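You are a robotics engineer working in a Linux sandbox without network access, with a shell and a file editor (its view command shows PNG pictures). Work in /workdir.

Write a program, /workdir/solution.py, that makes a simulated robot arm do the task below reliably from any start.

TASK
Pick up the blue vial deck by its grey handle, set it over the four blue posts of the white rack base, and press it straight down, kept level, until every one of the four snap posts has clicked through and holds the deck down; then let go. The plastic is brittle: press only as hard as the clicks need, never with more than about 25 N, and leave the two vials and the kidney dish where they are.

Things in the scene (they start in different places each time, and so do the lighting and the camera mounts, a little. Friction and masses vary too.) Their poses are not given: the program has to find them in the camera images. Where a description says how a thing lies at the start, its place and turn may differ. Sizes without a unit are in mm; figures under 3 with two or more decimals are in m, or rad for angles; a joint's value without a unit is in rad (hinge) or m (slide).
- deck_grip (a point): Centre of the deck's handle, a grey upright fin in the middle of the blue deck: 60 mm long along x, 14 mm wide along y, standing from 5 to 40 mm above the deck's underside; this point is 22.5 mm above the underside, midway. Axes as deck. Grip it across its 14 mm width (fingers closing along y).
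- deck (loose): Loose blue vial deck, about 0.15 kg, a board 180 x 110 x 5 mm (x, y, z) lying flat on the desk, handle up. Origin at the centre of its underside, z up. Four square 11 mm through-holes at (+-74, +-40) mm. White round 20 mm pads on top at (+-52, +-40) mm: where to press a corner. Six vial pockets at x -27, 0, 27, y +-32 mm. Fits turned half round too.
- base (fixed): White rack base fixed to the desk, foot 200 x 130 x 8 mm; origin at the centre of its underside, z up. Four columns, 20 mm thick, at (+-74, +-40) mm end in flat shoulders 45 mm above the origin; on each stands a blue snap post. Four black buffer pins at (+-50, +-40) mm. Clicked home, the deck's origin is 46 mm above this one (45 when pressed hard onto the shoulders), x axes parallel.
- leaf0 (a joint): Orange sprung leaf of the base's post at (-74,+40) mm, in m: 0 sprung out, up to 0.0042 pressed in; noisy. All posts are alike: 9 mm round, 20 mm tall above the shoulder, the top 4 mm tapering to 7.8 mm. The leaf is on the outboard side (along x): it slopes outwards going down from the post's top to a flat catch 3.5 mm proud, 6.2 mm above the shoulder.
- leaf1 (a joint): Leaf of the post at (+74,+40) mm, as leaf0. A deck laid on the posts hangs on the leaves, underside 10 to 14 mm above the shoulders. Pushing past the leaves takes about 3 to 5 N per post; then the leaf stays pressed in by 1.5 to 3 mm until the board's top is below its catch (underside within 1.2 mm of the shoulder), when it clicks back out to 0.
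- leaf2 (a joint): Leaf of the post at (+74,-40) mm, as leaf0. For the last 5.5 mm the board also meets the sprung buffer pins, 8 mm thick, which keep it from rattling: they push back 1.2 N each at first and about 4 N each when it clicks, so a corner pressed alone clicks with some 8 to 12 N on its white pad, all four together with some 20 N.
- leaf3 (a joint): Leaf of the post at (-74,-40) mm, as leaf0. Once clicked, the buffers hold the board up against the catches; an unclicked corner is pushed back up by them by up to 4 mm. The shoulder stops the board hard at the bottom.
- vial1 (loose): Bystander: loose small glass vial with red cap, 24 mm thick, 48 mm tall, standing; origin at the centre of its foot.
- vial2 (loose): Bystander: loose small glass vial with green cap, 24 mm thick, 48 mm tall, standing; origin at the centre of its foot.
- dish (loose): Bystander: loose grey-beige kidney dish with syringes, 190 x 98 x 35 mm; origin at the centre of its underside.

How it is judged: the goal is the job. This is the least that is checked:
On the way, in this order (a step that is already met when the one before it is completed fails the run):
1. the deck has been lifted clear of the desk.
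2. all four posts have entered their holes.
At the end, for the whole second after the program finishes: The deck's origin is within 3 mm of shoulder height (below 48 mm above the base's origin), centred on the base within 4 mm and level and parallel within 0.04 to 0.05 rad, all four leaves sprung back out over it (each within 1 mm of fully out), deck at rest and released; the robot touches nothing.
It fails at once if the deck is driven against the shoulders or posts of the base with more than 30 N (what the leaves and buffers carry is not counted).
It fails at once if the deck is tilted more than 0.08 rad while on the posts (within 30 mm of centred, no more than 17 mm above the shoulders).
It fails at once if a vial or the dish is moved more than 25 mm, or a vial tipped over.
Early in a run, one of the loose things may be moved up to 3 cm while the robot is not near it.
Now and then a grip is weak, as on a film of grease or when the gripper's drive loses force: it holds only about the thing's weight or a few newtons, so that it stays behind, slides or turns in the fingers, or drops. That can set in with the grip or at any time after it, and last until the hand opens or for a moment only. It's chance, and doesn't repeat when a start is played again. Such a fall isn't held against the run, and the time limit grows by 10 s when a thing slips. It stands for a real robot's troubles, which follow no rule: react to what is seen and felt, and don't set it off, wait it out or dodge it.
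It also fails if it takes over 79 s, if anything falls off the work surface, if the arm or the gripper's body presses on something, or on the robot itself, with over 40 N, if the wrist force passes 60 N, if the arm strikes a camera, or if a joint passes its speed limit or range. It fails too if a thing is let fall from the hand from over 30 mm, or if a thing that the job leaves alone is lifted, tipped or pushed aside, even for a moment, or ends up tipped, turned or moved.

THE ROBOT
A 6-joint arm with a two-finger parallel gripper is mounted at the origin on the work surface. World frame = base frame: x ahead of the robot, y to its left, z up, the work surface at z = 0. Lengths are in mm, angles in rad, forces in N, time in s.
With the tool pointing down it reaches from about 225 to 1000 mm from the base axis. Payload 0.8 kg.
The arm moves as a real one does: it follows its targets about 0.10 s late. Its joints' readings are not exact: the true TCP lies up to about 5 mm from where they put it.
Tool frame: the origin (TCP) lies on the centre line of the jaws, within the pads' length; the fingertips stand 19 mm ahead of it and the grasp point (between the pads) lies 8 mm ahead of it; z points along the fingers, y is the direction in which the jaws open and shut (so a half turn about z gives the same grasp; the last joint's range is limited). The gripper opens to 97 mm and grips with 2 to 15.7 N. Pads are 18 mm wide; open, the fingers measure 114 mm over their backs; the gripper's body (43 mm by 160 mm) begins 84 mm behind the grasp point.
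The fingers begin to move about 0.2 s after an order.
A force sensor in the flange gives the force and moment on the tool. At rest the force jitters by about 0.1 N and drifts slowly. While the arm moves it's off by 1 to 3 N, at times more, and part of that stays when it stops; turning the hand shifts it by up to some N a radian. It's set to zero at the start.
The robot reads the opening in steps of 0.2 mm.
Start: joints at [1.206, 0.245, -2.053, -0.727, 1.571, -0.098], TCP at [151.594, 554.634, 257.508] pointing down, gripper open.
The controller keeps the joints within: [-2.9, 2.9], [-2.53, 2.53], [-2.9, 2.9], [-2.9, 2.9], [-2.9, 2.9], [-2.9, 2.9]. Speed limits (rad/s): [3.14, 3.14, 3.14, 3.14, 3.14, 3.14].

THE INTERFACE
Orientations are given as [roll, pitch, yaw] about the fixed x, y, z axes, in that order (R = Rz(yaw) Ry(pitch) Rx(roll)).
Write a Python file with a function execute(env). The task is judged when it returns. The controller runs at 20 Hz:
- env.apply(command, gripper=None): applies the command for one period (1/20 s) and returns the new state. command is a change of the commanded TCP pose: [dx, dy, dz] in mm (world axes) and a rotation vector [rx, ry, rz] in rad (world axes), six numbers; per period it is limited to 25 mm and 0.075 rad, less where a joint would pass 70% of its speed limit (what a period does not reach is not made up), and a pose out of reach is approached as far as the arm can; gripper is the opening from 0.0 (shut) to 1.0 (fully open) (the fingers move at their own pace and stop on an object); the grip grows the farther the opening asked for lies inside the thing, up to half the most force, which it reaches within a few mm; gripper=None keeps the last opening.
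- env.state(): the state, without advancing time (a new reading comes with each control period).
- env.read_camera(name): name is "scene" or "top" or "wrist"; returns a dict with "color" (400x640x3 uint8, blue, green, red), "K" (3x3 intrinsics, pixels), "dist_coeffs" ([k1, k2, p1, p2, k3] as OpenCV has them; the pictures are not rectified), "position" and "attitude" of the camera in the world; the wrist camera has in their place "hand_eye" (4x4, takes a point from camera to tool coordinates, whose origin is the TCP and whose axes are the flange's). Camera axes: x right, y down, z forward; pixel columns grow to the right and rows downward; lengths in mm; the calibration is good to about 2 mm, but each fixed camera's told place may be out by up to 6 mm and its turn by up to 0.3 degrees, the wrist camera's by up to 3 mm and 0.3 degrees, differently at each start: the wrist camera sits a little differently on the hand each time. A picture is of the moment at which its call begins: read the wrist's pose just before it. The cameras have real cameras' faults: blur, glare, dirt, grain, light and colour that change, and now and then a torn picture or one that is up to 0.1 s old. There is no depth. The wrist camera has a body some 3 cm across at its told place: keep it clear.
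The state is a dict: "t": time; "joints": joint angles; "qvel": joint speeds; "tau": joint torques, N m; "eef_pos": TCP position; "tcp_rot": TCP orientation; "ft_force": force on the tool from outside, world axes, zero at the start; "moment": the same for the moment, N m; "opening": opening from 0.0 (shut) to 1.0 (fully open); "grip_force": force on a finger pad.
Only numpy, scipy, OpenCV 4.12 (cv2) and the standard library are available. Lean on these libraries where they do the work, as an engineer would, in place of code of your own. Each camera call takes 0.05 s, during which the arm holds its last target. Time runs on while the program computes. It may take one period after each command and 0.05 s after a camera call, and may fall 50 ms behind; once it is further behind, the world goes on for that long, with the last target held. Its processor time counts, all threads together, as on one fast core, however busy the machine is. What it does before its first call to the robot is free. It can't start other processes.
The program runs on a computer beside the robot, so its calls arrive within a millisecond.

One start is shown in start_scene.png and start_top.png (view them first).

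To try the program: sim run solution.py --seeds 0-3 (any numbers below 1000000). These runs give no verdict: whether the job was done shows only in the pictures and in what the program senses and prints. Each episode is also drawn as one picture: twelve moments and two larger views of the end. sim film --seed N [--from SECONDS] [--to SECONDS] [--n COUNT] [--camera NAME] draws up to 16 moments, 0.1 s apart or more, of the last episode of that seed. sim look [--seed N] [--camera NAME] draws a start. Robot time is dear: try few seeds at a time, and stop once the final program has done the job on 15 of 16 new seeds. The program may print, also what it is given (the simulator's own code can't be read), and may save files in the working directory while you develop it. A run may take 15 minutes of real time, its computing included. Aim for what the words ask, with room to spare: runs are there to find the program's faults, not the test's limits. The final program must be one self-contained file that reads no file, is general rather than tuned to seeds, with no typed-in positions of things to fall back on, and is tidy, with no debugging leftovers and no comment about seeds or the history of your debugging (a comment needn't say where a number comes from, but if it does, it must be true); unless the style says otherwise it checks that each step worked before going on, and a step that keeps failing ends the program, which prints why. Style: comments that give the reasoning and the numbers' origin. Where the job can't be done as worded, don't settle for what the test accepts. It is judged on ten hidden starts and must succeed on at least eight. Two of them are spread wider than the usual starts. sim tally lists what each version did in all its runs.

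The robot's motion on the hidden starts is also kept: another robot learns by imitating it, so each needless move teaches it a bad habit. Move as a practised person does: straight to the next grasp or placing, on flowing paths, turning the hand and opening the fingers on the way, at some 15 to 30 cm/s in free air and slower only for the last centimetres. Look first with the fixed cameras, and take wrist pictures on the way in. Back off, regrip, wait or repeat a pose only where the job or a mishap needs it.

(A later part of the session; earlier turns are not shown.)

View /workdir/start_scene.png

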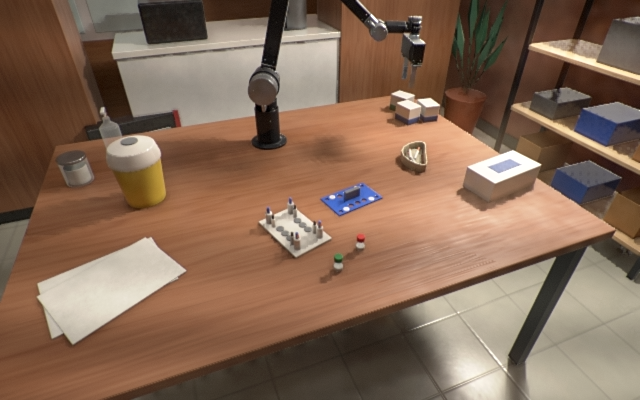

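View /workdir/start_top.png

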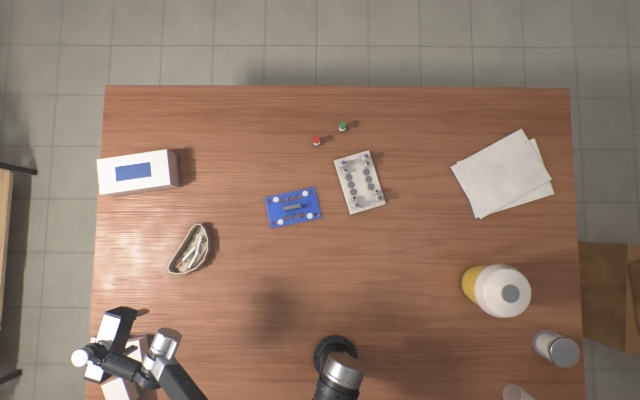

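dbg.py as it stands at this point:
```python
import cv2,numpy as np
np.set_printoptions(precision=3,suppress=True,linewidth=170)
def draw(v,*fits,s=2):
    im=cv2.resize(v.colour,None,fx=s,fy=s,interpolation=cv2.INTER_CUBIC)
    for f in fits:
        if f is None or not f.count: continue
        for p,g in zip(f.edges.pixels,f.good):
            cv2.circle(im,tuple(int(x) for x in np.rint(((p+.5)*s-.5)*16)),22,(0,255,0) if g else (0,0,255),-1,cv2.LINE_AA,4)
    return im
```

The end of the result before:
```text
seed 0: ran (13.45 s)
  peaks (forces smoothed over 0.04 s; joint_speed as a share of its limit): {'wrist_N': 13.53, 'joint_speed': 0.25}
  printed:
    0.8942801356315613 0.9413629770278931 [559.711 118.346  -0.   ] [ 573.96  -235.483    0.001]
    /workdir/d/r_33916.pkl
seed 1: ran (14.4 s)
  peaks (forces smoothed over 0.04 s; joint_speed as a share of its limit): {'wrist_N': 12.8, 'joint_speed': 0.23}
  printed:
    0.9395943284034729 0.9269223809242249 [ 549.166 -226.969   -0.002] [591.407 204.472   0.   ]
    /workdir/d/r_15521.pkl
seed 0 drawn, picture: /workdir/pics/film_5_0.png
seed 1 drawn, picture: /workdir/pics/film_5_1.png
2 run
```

```bash
cd /workdir; cat > log.py <<'E'
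import pickle,sys;from dbg import *
S,P=pickle.load(open(f'd/r_{sys.argv[1]}.pkl','rb'));c=P[0][1]['eef_pos'].copy()
for i,(d,g,s) in enumerate(S):
    c+=d[:3]
    if float(sys.argv[2])<=s['t']<=float(sys.argv[3]) and i%int(sys.argv[4])==0:print('%.2f'%s['t'],s['eef_pos'].round(1),(c-s['eef_pos']).round(1),s['ft_force'].round(1),s['moment'].round(2),round(s['opening']*97,1),round(s['grip_force'],1))
E
cat > mos.py <<'E'
import pickle,sys;from dbg import *
S,P=pickle.load(open(f'd/r_{sys.argv[1]}.pkl','rb'))
P=[p for p in P if float(sys.argv[2])<=p[1]['t']<=float(sys.argv[3])]
I=[cv2.putText(P[i][2]['color'].copy(),'%.2f'%P[i][1]['t'],(5,25),0,.8,(0,255,0),2) for i in np.linspace(0,len(P)-1,12).round().astype(int)]
cv2.imwrite('d/m.png',np.vstack([np.hstack(I[i:i+3]) for i in (0,3,6,9)]))
E
python3 log.py 33916 2 14 2; python3 mos.py 33916 5.5 8.3
```

View /workdir/d/m.png

View /workdir/pics/film_5_1.png

```text
2.05 [472.5 206.6 169.5] [ 21.9 -19.4  -6.3] [-0.2  0.9  0.3] [0.03 0.07 0.  ] 35.9 0.0
2.15 [492.1 185.5 165.4] [ 25.3 -23.5  -7.3] [-3.1  2.1 -0.5] [ 0.06  0.09 -0.  ] 35.9 0.0
2.30 [518.3 156.8 159.3] [ 19.4 -17.4  -8.5] [-2.3  2.2  1.1] [ 0.04  0.09 -0.  ] 35.9 0.0
2.40 [535.4 138.7 153.1] [ 17.8 -16.5 -17.6] [-1.8  0.5 -0.3] [0.02 0.07 0.  ] 35.9 0.0
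2.55 [552.8 119.7 134.4] [  9.6  -8.2 -18.6] [-1.7  0.3  0.7] [-0.    0.04  0.01] 35.9 0.0
2.65 [559.6 111.7 118.2] [  5.1  -3.3 -19.8] [-1.2 -0.1  0.2] [-0.03  0.05  0.01] 35.9 0.0
2.80 [563.  108.8  98.3] [ -0.8   1.6 -13.7] [-0.8 -0.1 -0.5] [-0.02  0.04  0.01] 35.9 0.0
2.90 [565.  108.4  88.4] [ -3.7   2.8 -16.3] [-1.1 -0.3  0.8] [ 0.    0.05 -0.  ] 35.9 0.0
3.05 [563.9 109.5  72.8] [ -3.6   2.5 -13.1] [-1.1 -0.5  1.1] [-0.01  0.03 -0.  ] 35.9 0.0
3.15 [562.2 111.   61.4] [ -2.9   1.9 -14.1] [-1.5  0.3 -0.3] [-0.    0.07  0.  ] 35.9 0.0
3.30 [559.8 112.9  45.4] [-1.4  0.8 -8.9] [-1.7  0.  -0.3] [0.   0.06 0.  ] 35.9 0.0
3.40 [558.6 113.7  37.2] [-0.4  0.1 -3.7] [-2.5  0.1  0.2] [0.01 0.08 0.01] 35.9 0.0
3.55 [558.3 114.2  33.7] [-0.3 -0.3 -1.5] [-2.   0.5  0. ] [0.02 0.08 0.01] 35.9 0.0
3.65 [558.4 114.5  33.1] [-0.4 -0.5 -2.2] [-2.2  0.4 -0.3] [0.01 0.07 0.  ] 35.9 0.0
3.75 [558.4 114.5  32. ] [-0.4 -0.5 -2.3] [-1.9  0.5 -0.6] [0.01 0.07 0.  ] 35.9 0.0
3.85 [558.3 114.5  30.7] [-0.3 -0.5 -2.1] [-1.8 -0.   0.3] [-0.    0.07  0.01] 35.9 0.0
3.95 [558.2 114.5  29.3] [-0.3 -0.5 -2. ] [-2.1  0.5 -0. ] [ 0.    0.07 -0.  ] 35.9 0.0
4.05 [558.1 114.5  28.1] [-0.2 -0.4 -1.9] [-2.   0.7  0. ] [ 0.02  0.08 -0.  ] 35.9 0.0
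4.15 [558.4 114.5  27.2] [-0.5 -0.5 -2.3] [-4.7  0.3  7.8] [-0.04  0.58  0.  ] 35.9 3.8
4.25 [558.6 114.5  27.2] [-0.7 -0.5  0.3] [-5.3  0.1 10. ] [-0.07  0.84 -0.01] 35.9 4.9
4.35 [558.6 114.6  27.2] [-0.7 -0.5  0.3] [-5.3 -0.1 10. ] [-0.07  0.84  0.  ] 35.9 4.9
4.45 [558.6 114.6  27.2] [-0.7 -0.6  0.3] [-4.8  1.2  8.9] [ 0.13  0.7  -0.01] 26.9 4.5
4.55 [558.7 114.5  27.3] [-0.8 -0.5  0.3] [-0.1  1.1  3.7] [ 0.09 -0.16 -0.02] 14.0 12.8
4.65 [558.7 114.6  27.2] [-0.8 -0.5  0.3] [-1.6  0.6  6. ] [ 0.01  0.11 -0.02] 14.0 13.2
4.80 [558.7 114.6  27.2] [-0.8 -0.5  4.2] [-1.4  0.6  6.5] [ 0.02  0.05 -0.02] 14.0 13.2
4.95 [555.7 114.2  29.5] [ 2.2 -0.2 16.9] [-1.6  0.3 -4.1] [-0.01  0.07  0.  ] 14.0 10.6
5.10 [556.1 114.3  54.3] [ 1.8 -0.2 24.9] [-2.2  0.6 -2.9] [ 0.01 -0.08  0.  ] 14.0 10.6
5.20 [554.3 114.1  74.8] [ 3.8 -5.2 28.4] [-1.3 -1.  -4.1] [0.02 0.02 0.01] 14.0 10.6
5.35 [553.3 110.4 103.3] [  5.4 -13.2  15.3] [-1.3  1.  -1.2] [0.07 0.08 0.  ] 14.0 10.6
5.50 [554.5  93.8 118.8] [  5.2 -19.4   6.1] [-1.2  0.6 -1.7] [ 0.13 -0.01  0.  ] 14.0 10.6
5.60 [556.7  78.2 122.1] [  4.  -25.8   4.2] [ 0.5  1.5 -1.3] [ 0.1  -0.03 -0.  ] 14.0 10.6
5.75 [559.8  52.4 124.3] [  1.9 -21.8   3.3] [ 2.6 -0.8 -1.6] [ 0.05 -0.07 -0.01] 14.0 10.6
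5.90 [561.5  24.9 126. ] [  1.4 -20.6   3.2] [ 3.2 -2.5 -0.9] [-0.   -0.11 -0.01] 14.0 10.6
6.00 [561.6   8.  126.5] [  2.3 -25.6   4. ] [ 6.   0.  -1.3] [ 0.01 -0.17 -0.03] 14.0 10.6
6.15 [560.4 -17.6 126.5] [  4.5 -21.9   5.3] [ 5.1 -1.5 -1.3] [-0.03 -0.21 -0.04] 14.0 10.6
6.30 [559.5 -44.2 126.7] [  6.5 -21.5   6.7] [ 5.1 -4.4 -2.1] [-0.08 -0.23 -0.04] 14.0 10.6
6.40 [560.4 -61.  128. ] [  6.6 -26.7   6.7] [ 6.4 -3.7 -3.3] [-0.09 -0.25 -0.05] 14.0 10.6
6.55 [562.2 -86.6 130.9] [  5.8 -23.    5.1] [ 5.7 -6.6 -2.9] [-0.15 -0.25 -0.06] 14.0 10.6
6.70 [ 564.4 -113.8  135. ] [  4.6 -22.6   2.3] [10.4 -6.8 -1.1] [-0.19 -0.33 -0.07] 14.0 10.6
6.80 [ 565.2 -131.2  136.9] [  4.6 -28.1   1.3] [ 7.8 -7.9 -2.7] [-0.21 -0.29 -0.09] 14.0 10.6
6.95 [ 566.4 -158.   138.2] [  4.  -24.2   1. ] [ 7.9 -9.  -1.4] [-0.28 -0.27 -0.1 ] 14.0 10.6
7.10 [ 567.8 -186.7  138.6] [  3.2 -23.   -3.7] [  9.1 -10.1  -0.7] [-0.34 -0.31 -0.11] 14.0 10.6
7.20 [ 568.1 -203.5  134.4] [  3.3 -23.3 -11.3] [  7.8 -11.6  -1.1] [-0.38 -0.27 -0.12] 14.0 10.6
7.35 [ 568.1 -222.   119.9] [  3.2 -12.6  -9.4] [  9.4 -13.4  -0.7] [-0.48 -0.3  -0.14] 14.0 10.6
7.50 [ 568.4 -230.   105.8] [ 2.9 -7.1 -3.1] [  8.1 -13.1  -2.1] [-0.45 -0.28 -0.14] 14.0 10.6
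7.60 [ 569.9 -233.1  102.6] [ 1.4 -4.4 -2.4] [  8.5 -13.4  -2.6] [-0.48 -0.3  -0.14] 14.0 10.6
7.75 [ 570.8 -235.7  100.4] [ 0.4 -2.  -1.3] [  8.  -13.3  -2.2] [-0.47 -0.29 -0.14] 14.0 10.6
7.90 [ 571.2 -236.9   99.7] [ 0.1 -1.  -1. ] [  8.3 -13.2  -1.8] [-0.46 -0.28 -0.14] 14.0 10.6
8.00 [ 571.4 -237.2   99.7] [-0.1 -0.6 -1.1] [  8.1 -13.6  -1.8] [-0.46 -0.28 -0.14] 14.0 10.6
8.15 [ 571.6 -237.6   99.7] [-0.3 -0.3 -1.1] [  8.3 -13.2  -1.8] [-0.45 -0.29 -0.14] 14.0 10.6
8.30 [ 571.6 -237.6   99.6] [-0.3 -0.3 -1. ] [  8.4 -13.5  -1.9] [-0.47 -0.27 -0.14] 14.0 10.6
8.40 [ 571.6 -237.6   99.5] [-0.3 -0.3 -1. ] [  8.1 -13.7  -1.7] [-0.46 -0.27 -0.15] 14.0 10.6
8.60 [ 571.5 -237.5   99. ] [-0.2 -0.4 -1.5] [  8.2 -13.8  -1.9] [-0.47 -0.27 -0.15] 14.0 10.6
8.70 [ 571.3 -237.4   98.1] [-0.  -0.5 -1.6] [  8.  -13.9  -1.7] [-0.47 -0.27 -0.14] 14.0 10.6
8.80 [ 571.4 -237.5   97.1] [-0.1 -0.4 -1.6] [  8.5 -13.7  -2. ] [-0.47 -0.28 -0.14] 14.0 10.6
8.95 [ 571.7 -237.6   96.1] [-0.4 -0.3 -1.6] [  7.4 -13.9  -1.8] [-0.47 -0.27 -0.14] 14.0 10.6
9.05 [ 571.9 -237.7   95.5] [-0.5 -0.2 -1.9] [  7.5 -14.4  -2. ] [-0.48 -0.26 -0.14] 14.0 10.6
9.20 [ 572.  -237.8   94.2] [-0.7 -0.1 -1.6] [  8.  -14.1  -1.8] [-0.47 -0.27 -0.14] 14.0 10.6
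9.30 [ 572.1 -237.9   93.6] [-0.8 -0.  -2.1] [  8.1 -14.   -1.6] [-0.47 -0.28 -0.15] 14.0 10.6
9.40 [ 572.3 -237.9   92.8] [-0.9  0.  -2.2] [  7.7 -13.7  -0.3] [-0.39 -0.1  -0.14] 14.0 10.4
9.55 [ 572.6 -238.1   92.2] [-1.3  0.2 -2.7] [  6.6 -13.1   3.1] [-0.21  0.16 -0.14] 14.0 9.4
9.65 [ 572.9 -238.2   92.1] [-1.6  0.3 -3.5] [  2.8 -12.3  10.1] [ 0.16  0.79 -0.1 ] 14.0 10.6
9.75 [ 573.  -238.3   92. ] [-1.7  0.4 -2.9] [  1.5 -11.9  11.6] [ 0.27  0.99 -0.1 ] 14.0 11.3
9.85 [ 573.  -238.3   92. ] [-1.7  0.4 -2.3] [  1.8 -11.7  12.1] [ 0.27  0.99 -0.1 ] 14.0 11.3
9.95 [ 572.8 -240.    92.3] [-1.4  2.1 -2. ] [  5.6 -20.1   9. ] [-1.39  0.11 -0.16] 23.2 4.2
10.05 [ 572.8 -240.2   92.5] [-1.5  2.3 -1.6] [  5.3 -18.5  12. ] [-1.16  0.08 -0.13] 33.8 6.1
10.15 [ 572.8 -240.4   92.5] [-1.5  2.5 -1. ] [  5.9 -18.2  12.5] [-1.14  0.07 -0.13] 35.5 6.2
10.30 [ 570.8 -238.5   93.5] [ 0.5  0.7 14.2] [  8.7 -14.3  -0.1] [-0.47 -0.3  -0.14] 35.9 0.0
10.40 [ 568.7 -237.4  103.1] [ 2.6 -0.5 23.3] [  7.7 -13.1  -0.6] [-0.46 -0.28 -0.15] 35.9 0.0
10.55 [ 569.3 -237.8  127.4] [ 2.  -0.1 17.9] [  8.7 -13.9   0. ] [-0.47 -0.27 -0.14] 35.9 0.0
10.70 [ 570.2 -238.2  152. ] [ 1.1  0.3 12. ] [  9.4 -14.4   2. ] [-0.47 -0.29 -0.15] 35.9 0.0
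10.80 [ 570.3 -238.2  162.6] [1.  0.3 6.8] [  7.3 -14.9   0.1] [-0.48 -0.28 -0.14] 35.9 0.0
10.95 [ 570.8 -238.5  169.9] [0.5 0.6 0.9] [  8.5 -13.9  -0.7] [-0.48 -0.27 -0.14] 35.9 0.0
11.10 [ 570.6 -238.4  170.9] [0.7 0.5 0.5] [  8.1 -14.4  -0.8] [-0.49 -0.27 -0.15] 35.9 0.0
11.20 [ 570.7 -238.4  171.3] [0.6 0.5 0.2] [  7.8 -13.7  -1. ] [-0.48 -0.26 -0.14] 35.9 0.0
11.35 [ 570.9 -238.5  171.9] [ 0.4  0.6 -0.3] [  7.4 -14.1  -0.9] [-0.5  -0.24 -0.14] 35.9 0.0
11.50 [ 571.3 -237.7  172.1] [ 0.  -0.1 -0.6] [  7.8 -13.8  -1.1] [-0.48 -0.26 -0.14] 35.9 0.0
11.60 [ 571.4 -237.5  172.2] [-0.1 -0.4 -0.7] [  7.8 -13.7  -0.5] [-0.47 -0.27 -0.15] 35.9 0.0
11.75 [ 571.5 -237.4  172.3] [-0.2 -0.5 -0.7] [  8.2 -14.1  -0.4] [-0.48 -0.26 -0.14] 35.9 0.0
11.90 [ 571.5 -237.4  172.3] [-0.2 -0.5 -0.8] [  8.3 -13.9  -0.6] [-0.48 -0.27 -0.14] 35.9 0.0
12.00 [ 571.5 -237.4  172.3] [-0.2 -0.5 -0.8] [  8.2 -13.8  -0.4] [-0.48 -0.27 -0.15] 35.9 0.0
12.15 [ 571.5 -237.4  172.3] [-0.2 -0.5 -0.8] [  8.2 -13.8  -0.5] [-0.48 -0.27 -0.14] 35.9 0.0
```

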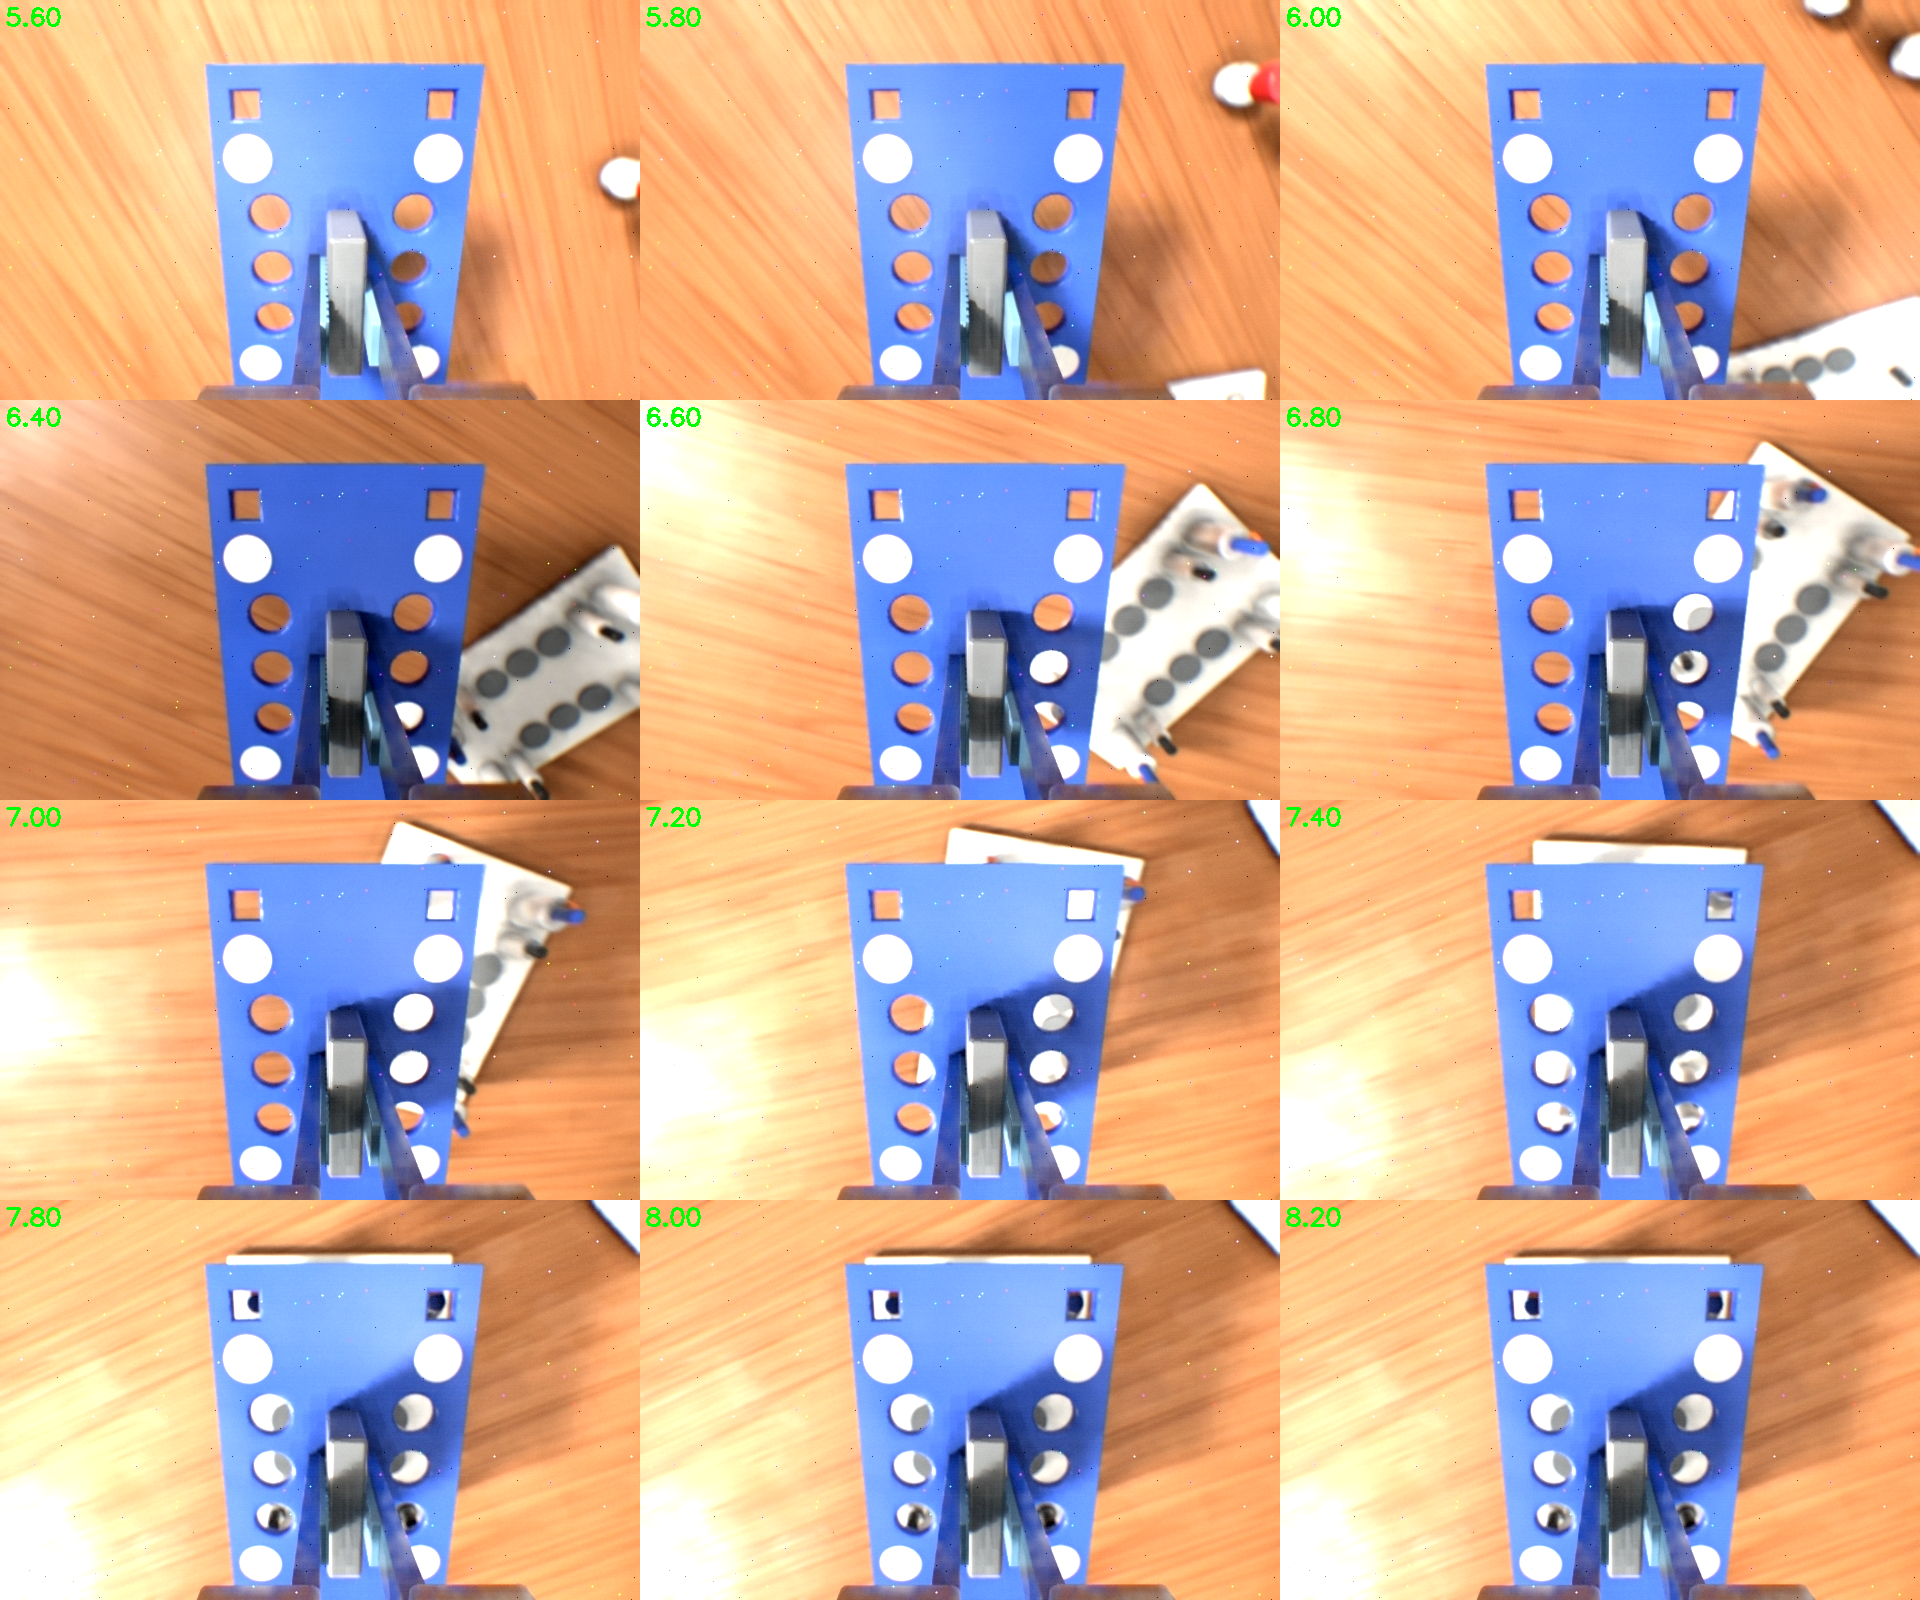

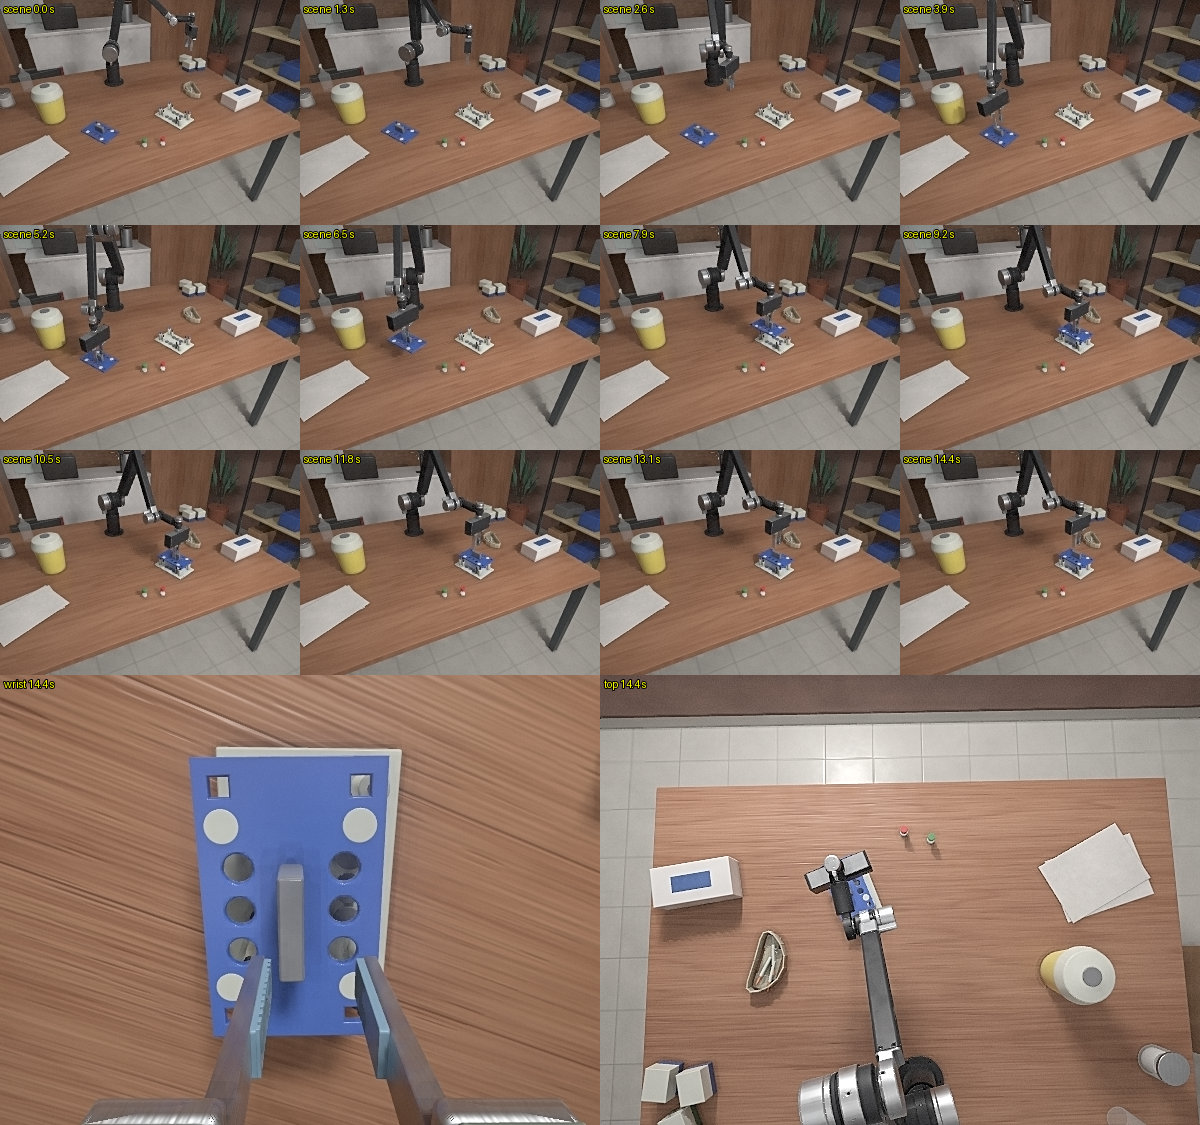

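```bash
cd /workdir; cat vis.py coarse.py > lib.py; cat > t2.py <<'E'
from lib import *;from dbg import *;import pickle,time,sys
I=[]
for r in sys.argv[1:]:
  S,P=pickle.load(open(f'd/r_{r}.pkl','rb'))
  v=View(P[0][2],P[0][1]);deck=locate(v,deck_edges)[1];base=locate(v,base_edges)[1];held=None
  ts=np.array([s[2]['t'] for s in S]);ps=np.array([s[2]['eef_pos'] for s in S]);vs=np.gradient(ps,ts,axis=0);J=[]
  for n,s,c in P[1:]:
    v=View(c,s);vel=vs[abs(ts-s['t']).argmin()].round()
    if held is None:
        f=Fit(v,deck_edges,deck,[20,20,8,.01,.01,.2],search(v,deck_edges,deck,30,.1))
        if f.share>.6:deck=f.pose
        print('%.2f D'%s['t'],vel,f.pose[:3,3].round(1),f.pose[:2,2],round(yaw_of(f.pose),4),f.count,round(f.share,2))
        if v.gap<16:held=inv(v.tool)@deck;base=pose([*base[:2,3],deck[2,3]],deck[:3,:3]@turn(UP*(yaw_of(base)-yaw_of(deck))))
    elif v.gap<16:
        f=Fit(v,deck_edges,v.tool@held,[2,2,2,.01,.01,.01]);held=inv(v.tool)@f.pose
        g=Fit(v,base_edges,base,[8,8,2,.002,.002,.03],search(v,base_edges,base,20,.07,f.pose) if norm(vel)>20 else None,f.pose)
        if g.share>.6:base=g.pose
        print('%.2f'%s['t'],vel,held[:3,3].round(1),held[:2,2],round(yaw_of(held),4),round(f.share,2),'B',g.pose[:3,3].round(1),g.pose[:2,2],round(yaw_of(g.pose),4),g.count,round(g.share,2),g.spread)
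        J.append(draw(v,f,g,s=3)[100:1000,580:1500])
  I.append(np.hstack([J[-7],J[-2]]))
cv2.imwrite('d/m.png',np.vstack(I))
E
python3 t2.py 33916 15521
```

View /workdir/d/m.png

```text
1.90 D [ 191. -200.  -51.] [558.7 116.7   4.8] [-0.003 -0.01 ] 1.4478 197 0.96
2.15 D [ 194. -209.  -42.] [565.5 109.    3.3] [-0.005 -0.014] 1.4497 235 1.0
2.40 D [ 155. -164.  -90.] [558.6 114.4   4.6] [ 0.    -0.013] 1.4455 215 1.0
2.65 D [  44.  -57. -160.] [558.4 113.8   4.8] [-0.002  0.002] 1.4489 199 1.0
2.90 D [   9.    0. -103.] [558.2 113.9   4.8] [-0.006  0.005] 1.4495 208 0.99
3.15 D [ -20.   14. -118.] [558.1 113.9   4.8] [-0.004  0.003] 1.4514 182 0.99
3.40 D [-12.   6. -61.] [558.1 113.9   5.1] [-0.009  0.007] 1.4515 158 0.97
4.70 D [ 0. -0.  0.] [559.2 114.    4.8] [-0.008 -0.   ] 1.4505 197 0.98
4.80 [-7. -1.  1.] [-0.5  0.3 22.5] [-0.004  0.004] 0.0009 0.98 B [ 574.  -235.5    4.8] [-0.008 -0.   ] -0.3914 0 0.0 [8.    8.    2.    0.002 0.002 0.03 ]
5.00 [ -7.  -1. 139.] [-0.5  0.3 22.5] [-0.005  0.002] 0.0004 0.97 B [ 574.  -235.5    4.8] [-0.008 -0.   ] -0.3914 0 0.0 [8.    8.    2.    0.002 0.002 0.03 ]
5.20 [ -9.  -4. 229.] [-0.4  0.3 22.5] [-0.006  0.002] 0.0 0.97 B [ 574.  -235.5    4.8] [-0.008 -0.   ] -0.3914 0 0.0 [8.    8.    2.    0.002 0.002 0.03 ]
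5.40 [   2. -101.  112.] [-0.5  0.3 22.5] [-0.003 -0.002] -0.0 0.98 B [ 574.  -235.5    4.8] [-0.008 -0.   ] -0.3914 0 0.0 [8.    8.    2.    0.002 0.002 0.03 ]
5.60 [  25. -177.   23.] [-0.5  0.3 22.5] [-0.003 -0.005] 0.0003 0.98 B [ 574.  -235.5    4.8] [-0.008 -0.   ] -0.3914 0 0.0 [8.    8.    2.    0.002 0.002 0.03 ]
5.80 [  14. -184.   12.] [-0.5  0.2 22.5] [-0.003 -0.004] 0.0005 0.98 B [ 574.  -235.5    4.8] [-0.008 -0.   ] -0.3914 0 0.0 [8.    8.    2.    0.002 0.002 0.03 ]
6.00 [  -2. -182.    3.] [-0.6  0.2 22.5] [-0.003 -0.004] 0.0005 0.98 B [ 575.  -236.6    5. ] [-0.008 -0.   ] -0.3932 43 0.64 [0.423 1.97  1.685 0.002 0.002 0.011]
6.20 [ -11. -178.   -2.] [-0.6  0.2 22.4] [-0.003 -0.004] 0.0005 0.99 B [ 559.1 -250.2    4.2] [-0.008  0.   ] -0.441 61 0.72 [0.374 1.571 1.468 0.002 0.002 0.007]
6.40 [  12. -182.   18.] [-0.6  0.2 22.5] [-0.003 -0.002] 0.0007 0.99 B [ 573.2 -239.7    2.7] [-0.009 -0.002] -0.3789 124 0.78 [0.198 0.503 0.569 0.002 0.002 0.003]
6.60 [  12. -182.   25.] [-0.6  0.2 22.4] [-0.003  0.   ] 0.0009 0.95 B [ 572.3 -240.1    2.6] [-0.008 -0.003] -0.3889 135 0.88 [0.13  0.446 0.613 0.002 0.002 0.003]
6.80 [   9. -190.   15.] [-0.6  0.2 22.4] [-0.003  0.   ] 0.0011 0.94 B [ 572.1 -239.7    3.4] [-0.009 -0.003] -0.3878 127 0.92 [0.113 0.253 0.41  0.002 0.002 0.002]
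7.00 [   7. -191.    4.] [-0.6  0.3 22.4] [-0.003  0.001] 0.0008 0.95 B [ 571.8 -239.3    4. ] [-0.01  -0.003] -0.3887 93 0.93 [0.118 0.242 0.464 0.002 0.002 0.002]
7.20 [  -1. -167.  -73.] [-0.6  0.3 22.4] [-0.001  0.003] 0.0009 0.92 B [ 571.4 -238.3    5.1] [-0.01  -0.003] -0.3894 54 0.86 [0.176 0.242 0.853 0.002 0.002 0.002]
7.40 [   2.  -60. -100.] [-0.6  0.3 22.2] [0.    0.003] 0.0003 0.87 B [ 571.  -238.4    5. ] [-0.009 -0.003] -0.3848 36 0.88 [0.291 0.248 1.118 0.002 0.002 0.002]
7.60 [ 12. -27. -24.] [-0.5  0.3 22.2] [-0.001  0.002] 0.0003 0.91 B [ 572.2 -240.8    3.9] [-0.009 -0.003] -0.3893 38 0.83 [0.276 0.245 0.996 0.002 0.002 0.002]
7.80 [ 3. -9. -5.] [-0.6  0.3 22.3] [-0.002  0.001] -0.0005 0.92 B [ 570.8 -239.1    4.4] [-0.008 -0.003] -0.3808 51 0.89 [0.183 0.199 0.764 0.002 0.002 0.002]
8.00 [ 2. -4.  0.] [-0.6  0.3 22.3] [-0.002  0.001] -0.0004 0.93 B [ 570.7 -239.2    4.9] [-0.008 -0.003] -0.3818 54 0.93 [0.177 0.195 0.738 0.002 0.002 0.002]
8.20 [ 0. -0. -1.] [-0.6  0.3 22.3] [-0.001  0.001] -0.0003 0.92 B [ 570.6 -239.     5. ] [-0.007 -0.003] -0.3817 50 0.88 [0.172 0.205 0.749 0.002 0.002 0.002]
8.40 [-0.  0. -0.] [-0.6  0.3 22.3] [-0.002  0.001] -0.0004 0.93 B [ 570.5 -239.     4.9] [-0.007 -0.003] -0.3817 51 0.89 [0.178 0.205 0.753 0.002 0.002 0.002]
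8.50 [-1.  0. -3.] [-0.6  0.3 22.3] [-0.002  0.001] -0.0004 0.93 B [ 570.6 -239.     4.9] [-0.006 -0.003] -0.3817 54 0.93 [0.175 0.202 0.738 0.002 0.002 0.002]
8.80 [ 3. -1. -8.] [-0.6  0.3 22.3] [-0.002  0.001] -0.0004 0.92 B [ 570.9 -239.1    4.6] [-0.005 -0.003] -0.3816 52 0.88 [0.167 0.192 0.685 0.002 0.002 0.002]
9.10 [ 1. -1. -9.] [-0.6  0.3 22.3] [-0.001  0.001] -0.0005 0.92 B [ 570.8 -238.9    4.2] [-0.005 -0.003] -0.3825 50 0.85 [0.17  0.198 0.695 0.002 0.002 0.002]
9.40 [ 1. -1. -8.] [-0.5  0.3 22.3] [-0.002  0.001] -0.0004 0.9 B [ 570.5 -238.9    4. ] [-0.004 -0.003] -0.3804 54 0.98 [0.176 0.183 0.724 0.002 0.002 0.002]
2.90 D [ 135. -250.  -30.] [ 580.2 -245.6    6.1] [-0.01  -0.005] 0.5579 238 0.94
3.15 D [ 169. -243.  -14.] [ 579.8 -246.2    6. ] [-0.013 -0.01 ] 0.5571 249 0.98
3.40 D [ 143. -209.  -50.] [ 579.3 -246.8    5.7] [-0.009 -0.013] 0.555 286 0.99
3.65 D [  56.  -90. -170.] [ 578.7 -247.1    5.1] [ 0.003 -0.005] 0.5587 202 1.0
3.90 D [  13.   -8. -114.] [ 579.6 -247.7   -2.9] [0.002 0.001] 0.5621 184 0.99
4.15 D [   3.   -8. -110.] [ 578.3 -247.3    1.1] [0.    0.004] 0.562 175 0.99
4.40 D [ -7.  -3. -89.] [ 578.  -246.9    5.1] [0.002 0.01 ] 0.5625 158 0.97
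5.60 D [-0. -0. -0.] [ 578.3 -244.4    4.6] [-0.008  0.008] 0.5651 197 0.95
5.70 [-6.  3.  3.] [ 0.6 -2.5 22.9] [-0.007 -0.003] -0.0018 0.95 B [591.4 204.5   4.6] [-0.008  0.008] 0.36 0 0.0 [8.    8.    2.    0.002 0.002 0.03 ]
5.90 [  8.  -5. 150.] [ 0.6 -2.5 23. ] [-0.008 -0.   ] -0.0013 0.92 B [591.4 204.5   4.6] [-0.008  0.008] 0.36 0 0.0 [8.    8.    2.    0.002 0.002 0.03 ]
6.10 [ -0.  21. 239.] [ 0.6 -2.5 23. ] [-0.009  0.001] -0.0013 0.96 B [591.4 204.5   4.6] [-0.008  0.008] 0.36 0 0.0 [8.    8.    2.    0.002 0.002 0.03 ]
6.30 [ 17. 125. 147.] [ 0.7 -2.4 23. ] [-0.009  0.002] -0.002 1.0 B [591.4 204.5   4.6] [-0.008  0.008] 0.36 0 0.0 [8.    8.    2.    0.002 0.002 0.03 ]
6.50 [  1. 236.  31.] [ 0.7 -2.4 23. ] [-0.007 -0.001] -0.0032 0.99 B [591.4 204.5   4.6] [-0.008  0.008] 0.36 0 0.0 [8.    8.    2.    0.002 0.002 0.03 ]
6.70 [  7. 263.   2.] [ 0.7 -2.4 22.9] [-0.006 -0.003] -0.0033 0.99 B [591.4 204.5   4.6] [-0.008  0.008] 0.36 0 0.0 [8.    8.    2.    0.002 0.002 0.03 ]
6.90 [  9. 261.   6.] [ 0.6 -2.4 23. ] [-0.006 -0.003] -0.0031 0.98 B [595.9 201.3   4.3] [-0.008  0.008] 0.3752 25 1.0 [1.272 1.374 1.966 0.002 0.002 0.012]
7.10 [ 11. 261.   8.] [ 0.6 -2.4 23. ] [-0.006 -0.002] -0.003 0.99 B [600.2 215.4   4.5] [-0.008  0.008] 0.3564 26 0.4 [0.688 1.022 1.432 0.002 0.002 0.007]
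7.30 [ -6. 262.  -2.] [ 0.6 -2.4 23. ] [-0.006 -0.002] -0.0028 1.0 B [598.5 215.3   2.9] [-0.009  0.006] 0.3627 77 0.59 [0.362 0.449 0.8   0.002 0.002 0.003]
7.50 [  2. 259.  16.] [ 0.6 -2.4 23. ] [-0.005 -0.004] -0.0029 0.98 B [598.  207.7   2.8] [-0.009  0.006] 0.3747 101 0.64 [0.302 0.301 0.648 0.002 0.002 0.003]
7.70 [ 26. 258.  16.] [ 0.6 -2.4 22.9] [-0.006 -0.003] -0.0033 0.95 B [599.3 198.1   4.8] [-0.009  0.005] 0.3781 90 0.69 [0.276 0.168 0.507 0.002 0.002 0.002]
7.90 [ 25. 225. -54.] [ 0.6 -2.4 22.9] [-0.006 -0.003] -0.0031 0.97 B [600.  197.9   5.5] [-0.009  0.004] 0.3747 94 0.9 [0.113 0.158 0.486 0.002 0.002 0.001]
8.10 [  23.  109. -112.] [ 0.6 -2.4 23. ] [-0.006 -0.003] -0.0023 0.96 B [599.9 198.4   4.7] [-0.009  0.004] 0.3644 39 0.76 [0.223 0.191 1.065 0.002 0.002 0.002]
8.30 [  9.  21. -48.] [ 0.6 -2.5 22.9] [-0.006 -0.002] -0.0014 0.96 B [599.4 197.7   4.9] [-0.009  0.004] 0.3636 42 0.79 [0.215 0.225 0.903 0.002 0.002 0.002]
8.50 [ 4.  6. -7.] [ 0.6 -2.5 23. ] [-0.006 -0.001] -0.0013 0.97 B [599.5 197.5   6.4] [-0.009  0.004] 0.3632 40 0.75 [0.212 0.248 0.864 0.002 0.002 0.002]
8.70 [ 0.  3. -3.] [ 0.6 -2.4 23. ] [-0.007 -0.   ] -0.0015 0.96 B [599.4 197.8   6.3] [-0.009  0.003] 0.3635 45 0.83 [0.212 0.225 0.845 0.002 0.002 0.002]
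8.90 [ 0. -1. -1.] [ 0.6 -2.4 23. ] [-0.007 -0.   ] -0.0013 0.96 B [599.5 197.8   6.2] [-0.009  0.003] 0.3637 47 0.85 [0.208 0.222 0.824 0.002 0.002 0.002]
9.10 [0. 0. 0.] [ 0.6 -2.4 23. ] [-0.007 -0.   ] -0.0013 0.96 B [599.5 197.8   6.4] [-0.009  0.003] 0.3638 45 0.82 [0.208 0.225 0.819 0.002 0.002 0.002]
9.25 [-0. -0. -2.] [ 0.6 -2.4 23. ] [-0.007 -0.   ] -0.0014 0.96 B [599.4 197.8   6.3] [-0.009  0.003] 0.3637 46 0.84 [0.207 0.224 0.821 0.002 0.002 0.002]
9.55 [ 1.  0. -9.] [ 0.6 -2.5 23. ] [-0.007 -0.   ] -0.0013 0.96 B [599.4 198.1   6.3] [-0.008  0.002] 0.3644 44 0.85 [0.216 0.259 0.865 0.002 0.002 0.002]
9.85 [ 1.  0. -9.] [ 0.6 -2.4 23. ] [-0.007  0.001] -0.0014 0.94 B [599.6 197.9   5.4] [-0.007  0.003] 0.3634 48 0.94 [0.189 0.201 0.76  0.002 0.002 0.002]
10.15 [ 1.  0. -9.] [ 0.6 -2.5 23. ] [-0.007 -0.   ] -0.0014 0.92 B [599.2 197.8   5.1] [-0.007  0.002] 0.3635 48 1.0 [0.185 0.205 0.802 0.002 0.002 0.002]
10.45 [ 4.  1. -1.] [ 0.7 -2.5 23. ] [-0.01   0.005] -0.0006 0.92 B [599.2 197.7   5.8] [-0.007  0.002] 0.3628 28 0.8 [0.214 0.273 0.994 0.002 0.002 0.003]
```

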